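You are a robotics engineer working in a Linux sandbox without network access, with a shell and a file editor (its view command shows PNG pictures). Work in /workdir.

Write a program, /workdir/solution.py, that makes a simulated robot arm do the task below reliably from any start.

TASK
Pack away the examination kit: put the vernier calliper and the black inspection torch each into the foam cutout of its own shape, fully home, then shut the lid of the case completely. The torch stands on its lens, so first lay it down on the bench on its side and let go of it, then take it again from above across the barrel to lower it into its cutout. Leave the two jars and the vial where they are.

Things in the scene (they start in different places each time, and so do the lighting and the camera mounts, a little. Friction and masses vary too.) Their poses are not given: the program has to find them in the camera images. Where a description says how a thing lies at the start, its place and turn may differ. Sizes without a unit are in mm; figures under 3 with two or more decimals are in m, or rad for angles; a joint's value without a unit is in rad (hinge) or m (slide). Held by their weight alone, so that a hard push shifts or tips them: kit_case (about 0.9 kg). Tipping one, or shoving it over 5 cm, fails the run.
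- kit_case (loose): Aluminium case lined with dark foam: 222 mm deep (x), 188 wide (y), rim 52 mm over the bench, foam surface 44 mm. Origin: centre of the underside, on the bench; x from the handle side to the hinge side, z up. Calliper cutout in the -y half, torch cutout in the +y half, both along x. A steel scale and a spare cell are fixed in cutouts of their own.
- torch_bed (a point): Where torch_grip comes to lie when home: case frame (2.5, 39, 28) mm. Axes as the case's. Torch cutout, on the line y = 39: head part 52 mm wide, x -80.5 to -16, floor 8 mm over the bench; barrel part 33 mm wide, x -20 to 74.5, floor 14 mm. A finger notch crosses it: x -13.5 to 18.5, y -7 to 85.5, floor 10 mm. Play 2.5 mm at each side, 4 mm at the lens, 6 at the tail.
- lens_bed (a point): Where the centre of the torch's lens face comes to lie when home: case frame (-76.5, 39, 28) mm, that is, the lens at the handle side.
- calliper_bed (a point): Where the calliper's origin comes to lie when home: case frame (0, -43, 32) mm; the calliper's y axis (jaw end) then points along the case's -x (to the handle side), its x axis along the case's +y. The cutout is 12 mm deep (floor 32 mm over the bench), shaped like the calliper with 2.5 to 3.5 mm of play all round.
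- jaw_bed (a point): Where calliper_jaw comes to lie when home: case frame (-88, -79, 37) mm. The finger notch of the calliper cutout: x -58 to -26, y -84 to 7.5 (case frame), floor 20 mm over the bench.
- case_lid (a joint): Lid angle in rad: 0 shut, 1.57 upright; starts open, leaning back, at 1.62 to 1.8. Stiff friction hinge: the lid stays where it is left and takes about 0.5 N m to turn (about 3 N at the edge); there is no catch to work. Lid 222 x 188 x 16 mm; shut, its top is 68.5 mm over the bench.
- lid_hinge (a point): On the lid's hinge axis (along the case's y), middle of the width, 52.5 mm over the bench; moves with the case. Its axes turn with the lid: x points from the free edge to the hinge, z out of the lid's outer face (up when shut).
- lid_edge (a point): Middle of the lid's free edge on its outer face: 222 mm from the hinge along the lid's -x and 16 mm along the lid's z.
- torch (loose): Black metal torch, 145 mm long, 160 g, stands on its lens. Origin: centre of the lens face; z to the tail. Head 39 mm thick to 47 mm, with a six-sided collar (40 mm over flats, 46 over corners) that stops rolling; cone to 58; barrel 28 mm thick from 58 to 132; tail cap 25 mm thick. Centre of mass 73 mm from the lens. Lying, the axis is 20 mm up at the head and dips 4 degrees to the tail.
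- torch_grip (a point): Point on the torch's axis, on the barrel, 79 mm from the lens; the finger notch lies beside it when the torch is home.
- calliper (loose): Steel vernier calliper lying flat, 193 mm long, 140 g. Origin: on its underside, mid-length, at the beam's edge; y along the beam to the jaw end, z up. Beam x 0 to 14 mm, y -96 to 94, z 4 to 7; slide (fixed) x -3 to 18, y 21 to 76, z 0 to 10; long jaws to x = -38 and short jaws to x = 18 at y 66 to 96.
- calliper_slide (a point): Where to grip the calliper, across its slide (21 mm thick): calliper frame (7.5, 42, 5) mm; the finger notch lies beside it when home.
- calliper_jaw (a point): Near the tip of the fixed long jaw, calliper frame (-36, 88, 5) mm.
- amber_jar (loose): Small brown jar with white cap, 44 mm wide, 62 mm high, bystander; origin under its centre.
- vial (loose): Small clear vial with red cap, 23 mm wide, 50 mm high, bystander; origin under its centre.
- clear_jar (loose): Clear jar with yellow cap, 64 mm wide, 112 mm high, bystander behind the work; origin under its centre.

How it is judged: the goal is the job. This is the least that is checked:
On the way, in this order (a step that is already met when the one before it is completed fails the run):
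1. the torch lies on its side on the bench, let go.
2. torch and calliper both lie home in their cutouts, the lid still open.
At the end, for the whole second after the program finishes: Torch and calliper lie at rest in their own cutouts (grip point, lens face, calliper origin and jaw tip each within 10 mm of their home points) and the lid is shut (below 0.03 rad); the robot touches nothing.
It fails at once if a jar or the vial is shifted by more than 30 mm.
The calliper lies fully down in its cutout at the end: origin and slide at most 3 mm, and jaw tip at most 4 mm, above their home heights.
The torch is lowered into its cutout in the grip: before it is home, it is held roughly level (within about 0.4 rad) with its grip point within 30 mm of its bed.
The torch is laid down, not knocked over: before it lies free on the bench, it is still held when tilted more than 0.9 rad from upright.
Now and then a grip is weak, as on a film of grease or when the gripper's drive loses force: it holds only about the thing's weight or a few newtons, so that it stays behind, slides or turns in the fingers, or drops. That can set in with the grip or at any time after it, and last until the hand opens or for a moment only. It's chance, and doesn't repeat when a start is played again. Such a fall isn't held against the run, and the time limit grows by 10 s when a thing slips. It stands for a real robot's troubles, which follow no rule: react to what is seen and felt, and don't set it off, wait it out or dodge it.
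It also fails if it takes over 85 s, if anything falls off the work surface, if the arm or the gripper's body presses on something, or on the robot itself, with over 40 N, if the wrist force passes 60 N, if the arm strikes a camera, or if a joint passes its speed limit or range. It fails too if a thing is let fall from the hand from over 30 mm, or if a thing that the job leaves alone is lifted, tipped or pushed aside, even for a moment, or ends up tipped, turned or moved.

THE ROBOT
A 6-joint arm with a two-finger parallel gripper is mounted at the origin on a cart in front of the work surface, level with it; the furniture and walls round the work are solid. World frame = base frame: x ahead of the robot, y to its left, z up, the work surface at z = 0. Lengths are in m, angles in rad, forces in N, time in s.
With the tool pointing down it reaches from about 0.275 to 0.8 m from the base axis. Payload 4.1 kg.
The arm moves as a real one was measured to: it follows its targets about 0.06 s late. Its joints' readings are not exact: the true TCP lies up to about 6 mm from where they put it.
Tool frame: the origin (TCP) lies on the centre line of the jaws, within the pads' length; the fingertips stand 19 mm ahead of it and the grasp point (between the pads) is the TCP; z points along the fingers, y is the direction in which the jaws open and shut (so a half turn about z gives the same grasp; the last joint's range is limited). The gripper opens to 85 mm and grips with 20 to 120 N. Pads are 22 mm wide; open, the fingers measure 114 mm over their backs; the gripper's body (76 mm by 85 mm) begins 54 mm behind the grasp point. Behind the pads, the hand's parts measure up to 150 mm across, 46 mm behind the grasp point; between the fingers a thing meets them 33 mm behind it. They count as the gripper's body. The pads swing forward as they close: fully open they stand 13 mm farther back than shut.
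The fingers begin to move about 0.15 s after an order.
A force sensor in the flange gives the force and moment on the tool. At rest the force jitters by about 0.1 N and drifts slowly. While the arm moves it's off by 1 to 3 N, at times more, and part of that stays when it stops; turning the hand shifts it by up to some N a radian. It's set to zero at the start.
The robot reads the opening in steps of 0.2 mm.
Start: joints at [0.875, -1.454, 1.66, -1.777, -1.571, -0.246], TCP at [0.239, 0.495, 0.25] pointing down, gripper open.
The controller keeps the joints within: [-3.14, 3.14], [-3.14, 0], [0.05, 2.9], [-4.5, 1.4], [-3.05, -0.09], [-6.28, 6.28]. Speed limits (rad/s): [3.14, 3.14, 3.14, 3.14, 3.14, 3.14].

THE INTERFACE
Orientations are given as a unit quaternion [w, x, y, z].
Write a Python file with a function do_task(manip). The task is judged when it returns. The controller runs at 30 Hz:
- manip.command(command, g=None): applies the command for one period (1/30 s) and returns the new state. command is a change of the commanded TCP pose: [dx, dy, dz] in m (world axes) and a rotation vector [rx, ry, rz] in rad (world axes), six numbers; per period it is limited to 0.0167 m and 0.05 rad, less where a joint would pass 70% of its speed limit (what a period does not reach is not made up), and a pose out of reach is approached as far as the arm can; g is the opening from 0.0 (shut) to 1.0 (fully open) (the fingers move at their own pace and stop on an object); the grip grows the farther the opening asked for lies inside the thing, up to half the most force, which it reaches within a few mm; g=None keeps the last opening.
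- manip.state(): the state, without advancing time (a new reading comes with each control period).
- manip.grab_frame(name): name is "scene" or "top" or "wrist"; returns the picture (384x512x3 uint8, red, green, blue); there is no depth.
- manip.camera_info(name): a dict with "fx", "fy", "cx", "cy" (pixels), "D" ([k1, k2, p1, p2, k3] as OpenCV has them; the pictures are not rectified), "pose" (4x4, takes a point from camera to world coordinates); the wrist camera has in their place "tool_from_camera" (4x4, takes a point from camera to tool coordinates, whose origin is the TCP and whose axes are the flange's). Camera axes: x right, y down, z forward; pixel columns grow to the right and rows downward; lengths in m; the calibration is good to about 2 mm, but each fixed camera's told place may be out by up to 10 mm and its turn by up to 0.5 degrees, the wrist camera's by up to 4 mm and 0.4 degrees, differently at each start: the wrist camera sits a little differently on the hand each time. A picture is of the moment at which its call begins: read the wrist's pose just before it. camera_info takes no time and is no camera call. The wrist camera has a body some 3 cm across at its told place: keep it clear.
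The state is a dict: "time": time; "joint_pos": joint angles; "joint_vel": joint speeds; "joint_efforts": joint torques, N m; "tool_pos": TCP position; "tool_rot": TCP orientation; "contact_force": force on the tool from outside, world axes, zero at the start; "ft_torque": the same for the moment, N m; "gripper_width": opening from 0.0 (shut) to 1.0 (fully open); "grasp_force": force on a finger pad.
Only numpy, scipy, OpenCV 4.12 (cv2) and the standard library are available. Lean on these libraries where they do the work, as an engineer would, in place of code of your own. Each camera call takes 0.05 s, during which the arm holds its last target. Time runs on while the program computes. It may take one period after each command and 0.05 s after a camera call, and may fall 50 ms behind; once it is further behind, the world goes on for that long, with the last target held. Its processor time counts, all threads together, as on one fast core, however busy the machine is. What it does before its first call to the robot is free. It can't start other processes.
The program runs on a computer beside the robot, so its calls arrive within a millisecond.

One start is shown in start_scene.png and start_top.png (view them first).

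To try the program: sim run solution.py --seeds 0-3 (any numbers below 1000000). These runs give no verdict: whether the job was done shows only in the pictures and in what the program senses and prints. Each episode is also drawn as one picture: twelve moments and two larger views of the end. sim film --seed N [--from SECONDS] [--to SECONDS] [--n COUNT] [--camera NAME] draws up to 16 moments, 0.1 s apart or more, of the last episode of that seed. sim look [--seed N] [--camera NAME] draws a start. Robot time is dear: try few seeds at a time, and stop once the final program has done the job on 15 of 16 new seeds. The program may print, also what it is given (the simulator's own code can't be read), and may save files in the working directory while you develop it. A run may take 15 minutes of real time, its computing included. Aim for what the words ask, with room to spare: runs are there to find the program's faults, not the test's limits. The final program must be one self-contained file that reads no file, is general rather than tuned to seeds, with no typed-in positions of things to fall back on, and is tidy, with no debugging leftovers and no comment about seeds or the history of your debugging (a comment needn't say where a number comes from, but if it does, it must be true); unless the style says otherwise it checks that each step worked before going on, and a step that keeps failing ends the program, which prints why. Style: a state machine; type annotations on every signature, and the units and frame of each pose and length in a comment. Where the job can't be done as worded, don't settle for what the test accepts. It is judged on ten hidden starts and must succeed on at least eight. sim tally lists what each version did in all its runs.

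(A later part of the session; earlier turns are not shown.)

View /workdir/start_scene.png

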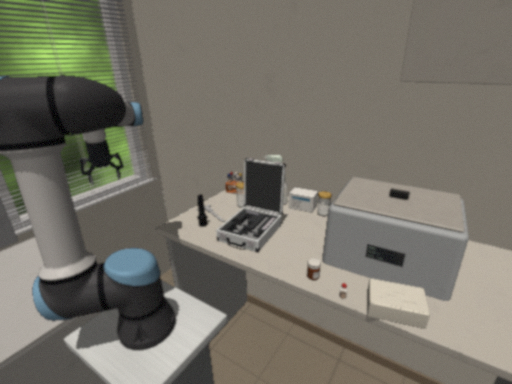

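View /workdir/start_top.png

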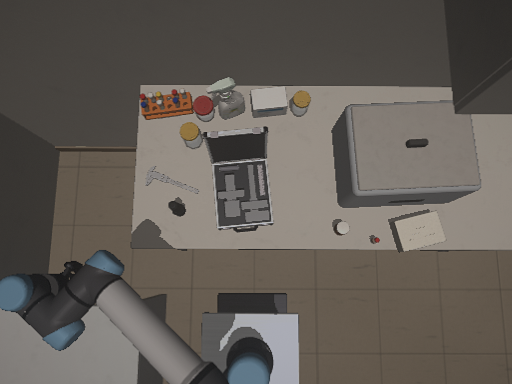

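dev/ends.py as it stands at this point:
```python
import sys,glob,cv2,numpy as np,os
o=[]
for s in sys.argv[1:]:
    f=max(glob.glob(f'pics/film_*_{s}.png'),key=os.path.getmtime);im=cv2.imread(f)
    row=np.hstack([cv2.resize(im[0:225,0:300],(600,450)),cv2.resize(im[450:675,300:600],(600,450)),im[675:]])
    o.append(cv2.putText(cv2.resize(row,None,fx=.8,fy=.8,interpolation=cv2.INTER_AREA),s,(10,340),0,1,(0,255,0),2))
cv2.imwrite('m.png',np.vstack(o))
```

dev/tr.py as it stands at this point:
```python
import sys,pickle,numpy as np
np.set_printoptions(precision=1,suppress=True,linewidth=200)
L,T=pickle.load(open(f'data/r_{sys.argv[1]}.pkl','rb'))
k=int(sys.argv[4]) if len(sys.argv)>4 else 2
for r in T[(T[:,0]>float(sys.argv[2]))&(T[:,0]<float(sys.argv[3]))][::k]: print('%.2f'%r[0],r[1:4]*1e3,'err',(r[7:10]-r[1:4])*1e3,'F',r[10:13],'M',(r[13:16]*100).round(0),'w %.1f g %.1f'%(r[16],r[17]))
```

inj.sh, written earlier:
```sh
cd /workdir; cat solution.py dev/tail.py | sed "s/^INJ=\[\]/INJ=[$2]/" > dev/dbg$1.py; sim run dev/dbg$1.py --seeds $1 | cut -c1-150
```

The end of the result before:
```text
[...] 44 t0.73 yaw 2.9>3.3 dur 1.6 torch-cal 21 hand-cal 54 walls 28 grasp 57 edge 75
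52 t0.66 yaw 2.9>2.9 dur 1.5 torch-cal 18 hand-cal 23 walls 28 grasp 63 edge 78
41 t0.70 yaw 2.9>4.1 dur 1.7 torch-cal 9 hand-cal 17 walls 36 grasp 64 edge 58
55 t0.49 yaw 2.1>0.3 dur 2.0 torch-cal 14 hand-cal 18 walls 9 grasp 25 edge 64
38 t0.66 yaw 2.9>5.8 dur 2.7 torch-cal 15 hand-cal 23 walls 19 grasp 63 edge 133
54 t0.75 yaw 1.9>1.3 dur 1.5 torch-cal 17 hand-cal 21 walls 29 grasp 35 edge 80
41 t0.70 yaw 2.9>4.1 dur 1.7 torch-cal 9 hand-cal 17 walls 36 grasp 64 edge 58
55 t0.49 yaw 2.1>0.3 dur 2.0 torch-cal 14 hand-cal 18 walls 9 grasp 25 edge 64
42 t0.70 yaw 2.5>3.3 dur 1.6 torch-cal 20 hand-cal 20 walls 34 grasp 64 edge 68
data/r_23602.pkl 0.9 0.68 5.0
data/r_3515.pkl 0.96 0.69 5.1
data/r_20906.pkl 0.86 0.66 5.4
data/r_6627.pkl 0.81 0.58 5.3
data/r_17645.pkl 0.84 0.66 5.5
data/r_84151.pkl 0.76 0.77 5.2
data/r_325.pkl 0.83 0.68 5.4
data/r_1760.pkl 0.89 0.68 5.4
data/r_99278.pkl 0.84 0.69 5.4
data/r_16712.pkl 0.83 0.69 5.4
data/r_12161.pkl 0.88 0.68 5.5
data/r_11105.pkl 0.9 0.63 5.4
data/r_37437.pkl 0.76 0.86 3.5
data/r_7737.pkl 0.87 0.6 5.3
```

```bash
cd /workdir && sim run solution.py --seeds 55,38; python3 dev/ends.py 55 38; sim film --seed 55 --from 6 --to 19 --n 12 --camera top
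```

```bash
cd /workdir && cp $(ls -t pics/part_*_55.png | head -1) m2.png
```

View /workdir/m2.png

```text
seed 55: ran (51.6 s, 0.98 s of it while the program computed)
  peaks (forces smoothed over 0.04 s; joint_speed as a share of its limit): {'wrist_N': 6.97, 'joint_speed': 0.62}
  printed:
    Kit packed and lid shut after 50.3 s
seed 38: ran (54.23 s, 1.15 s of it while the program computed)
  peaks (forces smoothed over 0.04 s; joint_speed as a share of its limit): {'wrist_N': 7.69, 'joint_speed': 0.58}
  printed:
    Kit packed and lid shut after 52.9 s
seed 38 drawn, picture: /workdir/pics/film_34_38.png
seed 55 drawn, picture: /workdir/pics/film_34_55.png
2 run
picture: /workdir/pics/part_5_55.png
```

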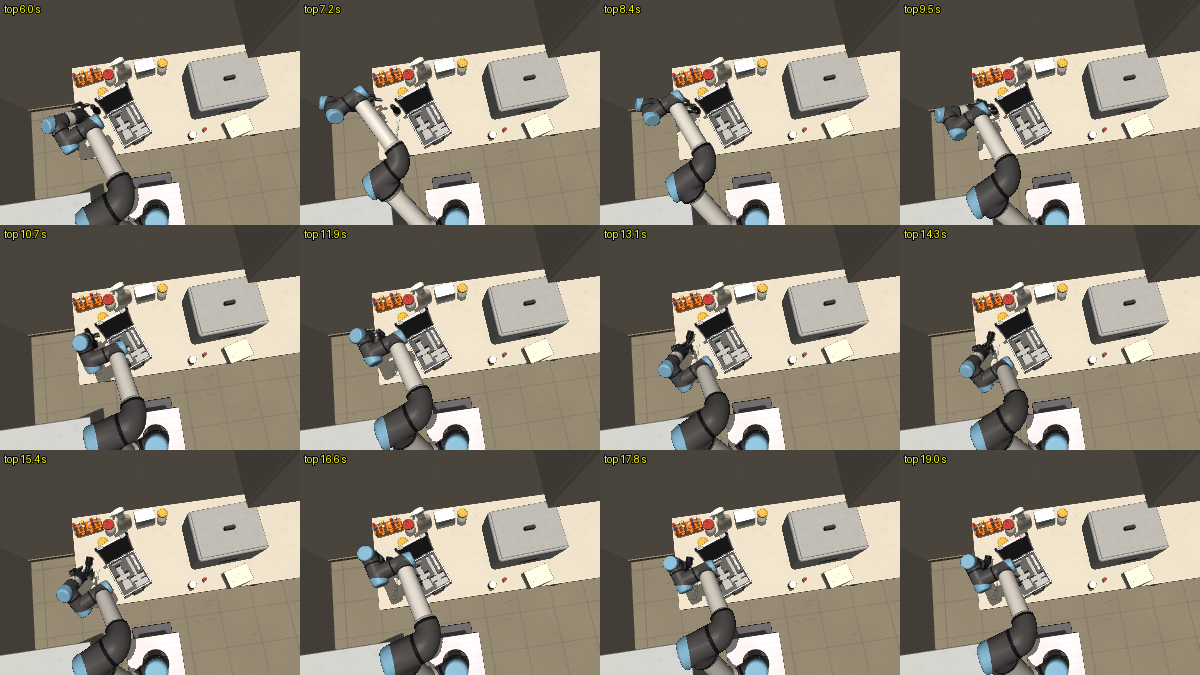

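```bash
cd /workdir && (sh dev/inj.sh 5 "('carry','torch',0.85,0.4,34)" > o5.txt &
sh dev/inj.sh 65 "('held','calliper',0.05,0.8,20.3)" > o65.txt & wait); for i in 5 65; do grep -v "^ *fit" o$i.txt; done
```

```text
seed 5: ran (71.1 s, 2.02 s of it while the program computed)
  peaks (forces smoothed over 0.04 s; joint_speed as a share of its limit): {'wrist_N': 17.59, 'joint_speed': 0.57}
  printed:
    tag 99278
    [0.0] survey
    [4.1] grasp_upright
    [8.7] lay_down
       lower to 34.9: False at 34.9
       lower to 21.9: True at 29.9
    [12.7] pick
       lower to 24.5: False at 24.5
    [15.8] carry
       INJECT at 16.8 [ 0.526  0.165  0.099  3.035 -0.04   0.   ]
    17.6 s, CARRY: the torch fell from the fingers
    [17.6] find
    [20.0] pick
    [21.7] draw_clear
       lower to 55.4: False at 55.4
       lower to 45.4: True at 51.5
    28.3 s, DRAW_CLEAR: the torch lay too close to something to be taken
    [28.3] pick
    [29.9] draw_clear
       lower to 55.4: False at 55.4
       lower to 45.4: True at 51.5
    35.9 s, DRAW_CLEAR: the torch lay too close to something to be taken
    [35.9] pick
       lower to 24.6: False at 24.6
    [39.9] carry
    [40.9] insert
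       lower to 39.3: False at 39.3
       lower to 33.3: True at 35.6
    [44.9] verify
    [45.6] pick
       lower to 22.3: False at 22.3
    [50.0] carry
    [52.3] insert
       lower to 57.2: False at 57.2
       lower to 51.2: True at 57.5
    [54.3] verify
    [55.0] look_at_lid
       lid 1.622 s=1.52
       lid 1.622 s=1.51
    [56.3] turn_lid
    [62.0] look_at_lid
       lid 0.948 s=0.90
       lid 0.952 s=0.89
    [63.6] press_lid
       lower to 84.6: True at 88.3
    Kit packed and lid shut after 69.8 s
seed 5 drawn, picture: /workdir/pics/film_36_5.png
1 run
seed 65: ran (52.7 s, 0.93 s of it while the program computed)
  peaks (forces smoothed over 0.04 s; joint_speed as a share of its limit): {'wrist_N': 6.82, 'joint_speed': 0.58}
  printed:
    tag 22791
    [0.0] survey
    [4.1] grasp_upright
    [8.9] lay_down
       lower to 35.0: False at 35.0
       lower to 22.0: True at 27.6
    [13.2] pick
       lower to 24.4: False at 24.4
    [16.3] carry
    [17.9] insert
       lower to 39.1: False at 39.1
       lower to 33.1: True at 35.4
    [21.8] verify
    [22.6] pick
       lower to 22.1: False at 22.1
       INJECT at 25.5 [ 0.531  0.286  0.023  2.859 -0.    -0.   ]
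    26.0 s, PICK: the grip on the calliper has gone weak
    [26.0] put_back
       lower to 34.1: False at 34.1
       lower to 23.1: False at 23.1
    [28.2] pick
       lower to 22.1: False at 22.1
    [30.9] carry
    [33.1] insert
       lower to 57.1: False at 57.1
       lower to 51.1: True at 54.3
    [35.5] verify
    [36.2] look_at_lid
       lid 1.770 s=1.31
       lid 1.782 s=1.32
    [37.5] turn_lid
    [43.7] look_at_lid
       lid 0.944 s=1.06
       lid 0.952 s=1.04
    [45.3] press_lid
       lower to 84.4: True at 88.3
    Kit packed and lid shut after 51.4 s
seed 65 drawn, picture: /workdir/pics/film_35_65.png
1 run
```

```bash
cd /workdir && sed -n '/\[52.3\] insert/,/look_at_lid/p' o5.txt; python3 dev/tr.py 99278 53.2 54.3 1; python3 - <<'E'
import pickle,numpy as np
L,T=pickle.load(open('data/r_99278.pkl','rb'));F=np.linalg.norm(T[:,10:13],axis=1);print(T[np.argmax(F),0],F.max())
E
sed -n '/17.6\] find/,/39.9\] carry/p' o5.txt | grep -v "s=0.[0-6]"
```

```text
    [52.3] insert
       fit calliper s=0.71 p=[ 520.5 -134.8   77.6] d=[0.  0.1 0.1] [ 0.002 -0.    -0.   ]
       fit case_out s=0.77 p=[523.5 -91.4   1.1] d=[-0.6  0.5  0.2] [ 0.  0. -0.]
       lower to 57.2: False at 57.2
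       lower to 51.2: True at 57.5
    [54.3] verify
       fit case_out s=0.84 p=[523.2 -91.1   0.9] d=[-0.2  0.2 -0.1] [ 0. -0.  0.]
       fit calliper s=0.90 p=[ 519.5 -133.4   33.1] d=[0.6 0.4 0.2] [ 0.001 -0.     0.004]
    [55.0] look_at_lid
53.22 [ 479.  -123.5   66.6] err [-0.1  0.   0.7] F [-1.5 -4.4 -1.4] M [-26.  11. -14.] w 19.1 g 58.7
53.25 [ 479.  -123.5   66. ] err [-0.1  0.1  0.7] F [-1.3 -4.4 -1.3] M [-27.  11. -15.] w 19.1 g 58.7
53.28 [ 479.  -123.5   65.5] err [-0.1  0.   0.7] F [-1.1 -4.5 -1.5] M [-25.   9. -14.] w 19.1 g 58.7
53.32 [ 479.  -123.5   65. ] err [-0.1  0.   0.6] F [-1.1 -4.3 -1.4] M [-25.  10. -11.] w 19.1 g 58.7
53.35 [ 479.  -123.5   64.4] err [-0.1  0.1  0.6] F [-1.  -4.4 -1.3] M [-27.   7. -12.] w 19.1 g 58.7
53.38 [ 479.  -123.5   63.9] err [-0.1  0.1  0.7] F [-0.8 -4.4 -1.2] M [-25.   8. -13.] w 19.1 g 58.7
53.42 [ 479.  -123.5   63.4] err [-0.1  0.   0.6] F [-1.1 -4.2 -1.6] M [-26.   9. -12.] w 19.1 g 58.7
53.45 [ 479.  -123.5   62.8] err [-0.1  0.   0.6] F [-1.4 -4.4 -1.2] M [-28.   9. -13.] w 19.1 g 58.7
53.48 [ 479.  -123.5   62.3] err [-0.1  0.   0.6] F [-1.4 -4.7 -1.2] M [-27.   5. -11.] w 19.1 g 58.8
53.52 [ 479.  -123.5   61.8] err [-0.1  0.   0.6] F [-1.3 -4.4 -0.7] M [-28.   5. -13.] w 19.1 g 58.8
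53.55 [ 479.  -123.5   61.2] err [-0.1  0.   0.7] F [-1.5 -4.5 -0.5] M [-28.   5. -14.] w 19.1 g 58.8
53.58 [ 479.  -123.5   60.7] err [-0.   0.   0.7] F [-1.5 -4.1 -0.4] M [-29.   5. -12.] w 19.1 g 58.8
53.62 [ 479.  -123.5   60.2] err [-0.1  0.   0.7] F [-1.5 -3.9 -0. ] M [-28.   5. -15.] w 19.1 g 58.8
53.65 [ 479.  -123.5   59.6] err [-0.   0.   0.7] F [-1.4 -4.2 -0.1] M [-28.   3. -14.] w 19.1 g 58.9
53.68 [ 479.  -123.5   59.1] err [-0.   0.   0.7] F [-1.4 -4.  -0.1] M [-28.  -1. -13.] w 19.1 g 58.9
53.72 [ 479.  -123.5   58.6] err [-0.   0.   0.7] F [-1.4 -4.3 -0.1] M [-27.   0. -13.] w 19.1 g 58.9
53.75 [ 479.  -123.5   58. ] err [-0.  -0.   0.7] F [-1.6 -4.3  0. ] M [-29.  -0. -12.] w 19.1 g 58.9
53.78 [ 479.  -123.5   57.5] err [0.  0.  0.7] F [-1.4 -4.3  0.5] M [-30.  -2. -12.] w 19.1 g 58.9
53.82 [ 479.  -123.5   57.2] err [-0.  -0.   0.6] F [-1.6 -4.3  0.5] M [-29.  -5. -13.] w 19.1 g 58.9
53.85 [ 479.  -123.5   56.9] err [ 0.  -0.   0.4] F [-2.9 -3.2  5.3] M [-13.  26. -14.] w 19.1 g 59.4
53.88 [ 479.  -123.5   57.5] err [ 0.1 -0.  -0.3] F [-2.9 -3.5  6.3] M [-10.  30. -13.] w 19.1 g 59.5
53.92 [ 479.  -123.5   57.5] err [ 0.1 -0.  -0.1] F [-2.1 -4.1  2.5] M [-24.   7. -14.] w 19.1 g 59.1
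53.95 [ 479.  -123.5   57.5] err [ 0.1 -0.   0. ] F [-1.5 -4.2  1.1] M [-29.  -4. -13.] w 19.1 g 59.0
53.98 [ 479.  -123.5   57.5] err [ 0.1 -0.   0.1] F [-1.4 -4.5  1. ] M [-31. -12. -14.] w 19.1 g 59.0
54.02 [ 479.  -123.5   57.5] err [ 0.1 -0.   0.1] F [-1.2 -4.4  1.2] M [-32. -16. -14.] w 19.1 g 59.0
54.05 [ 479.  -123.5   57.5] err [ 0.1 -0.   0.1] F [-0.8 -4.3  0.5] M [-28. -19. -12.] w 20.6 g 25.6
54.08 [ 479.  -123.5   57.5] err [ 0. -0.  0.] F [-1.3 -4.4  0.9] M [-30.  10. -15.] w 25.0 g 0.0
54.12 [ 479.  -123.5   57.5] err [0. 0. 0.] F [-1.5 -4.3  0.7] M [-28.   8. -14.] w 29.9 g 0.0
54.15 [ 479.  -123.5   57.5] err [ 0. -0.  0.] F [-1.5 -4.3  0.6] M [-27.  10. -13.] w 34.7 g 0.0
54.18 [ 479.  -123.5   57.5] err [ 0. -0.  0.] F [-1.3 -4.3  0.6] M [-27.  10. -13.] w 37.6 g 0.0
54.22 [ 479.  -123.5   57.5] err [ 0. -0.  0.] F [-1.4 -4.2  0.5] M [-27.   7. -14.] w 38.0 g 0.0
54.25 [ 479.  -123.5   57.5] err [ 0. -0. -0.] F [-1.4 -4.1  0.5] M [-28.   8. -14.] w 38.0 g 0.0
54.28 [ 479.  -123.5   57.5] err [-0.  0. -0.] F [-1.3 -4.1  0.5] M [-28.   7. -14.] w 38.0 g 0.0
26.6667 18.02764605595826
    [17.6] find
       fit torch_ou s=0.95 p=[431.3  31.3  22.9] d=[-0.1 -2.   1. ] [-0.022  0.    -0.   ]
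       fit torch_ou s=0.95 p=[431.3  31.3  22.9] d=[-0.1 -2.   1. ] [-0.022  0.    -0.   ]
       fit torch_ou s=0.71 p=[436.5  31.4  22.7] d=[-0.2 -0.1  1.2] [-0. -0. -0.]
    [20.0] pick
       fit torch_ou s=0.90 p=[433.   30.6  22.6] d=[ 0.3 -2.1 -0.5] [-0.017  0.     0.   ]
       fit torch_ou s=0.71 p=[438.4  30.7  22.1] d=[ 0.2 -0.   1.4] [-0.  0.  0.]
    [21.7] draw_clear
       lower to 55.4: False at 55.4
       lower to 45.4: True at 51.5
    28.3 s, DRAW_CLEAR: the torch lay too close to something to be taken
    [28.3] pick
       fit torch_ou s=0.90 p=[434.5  56.4  22.7] d=[ 0.2 -1.3 -0.9] [-0.011  0.     0.   ]
       fit torch_ou s=0.70 p=[439.9  56.   22.3] d=[-0.  -0.   1.4] [-0.  0.  0.]
    [29.9] draw_clear
       lower to 55.4: False at 55.4
       lower to 45.4: True at 51.5
    35.9 s, DRAW_CLEAR: the torch lay too close to something to be taken
    [35.9] pick
       fit torch_ou s=0.83 p=[437.   82.4  22.7] d=[ 0.2  1.8 -0.5] [ 0.021  0.    -0.   ]
       lower to 24.6: False at 24.6
       fit torch_ou s=0.79 p=[437.1  82.3  45.4] d=[-0.7 -0.1  0.1] [0.    0.005 0.   ]
    [39.9] carry
```

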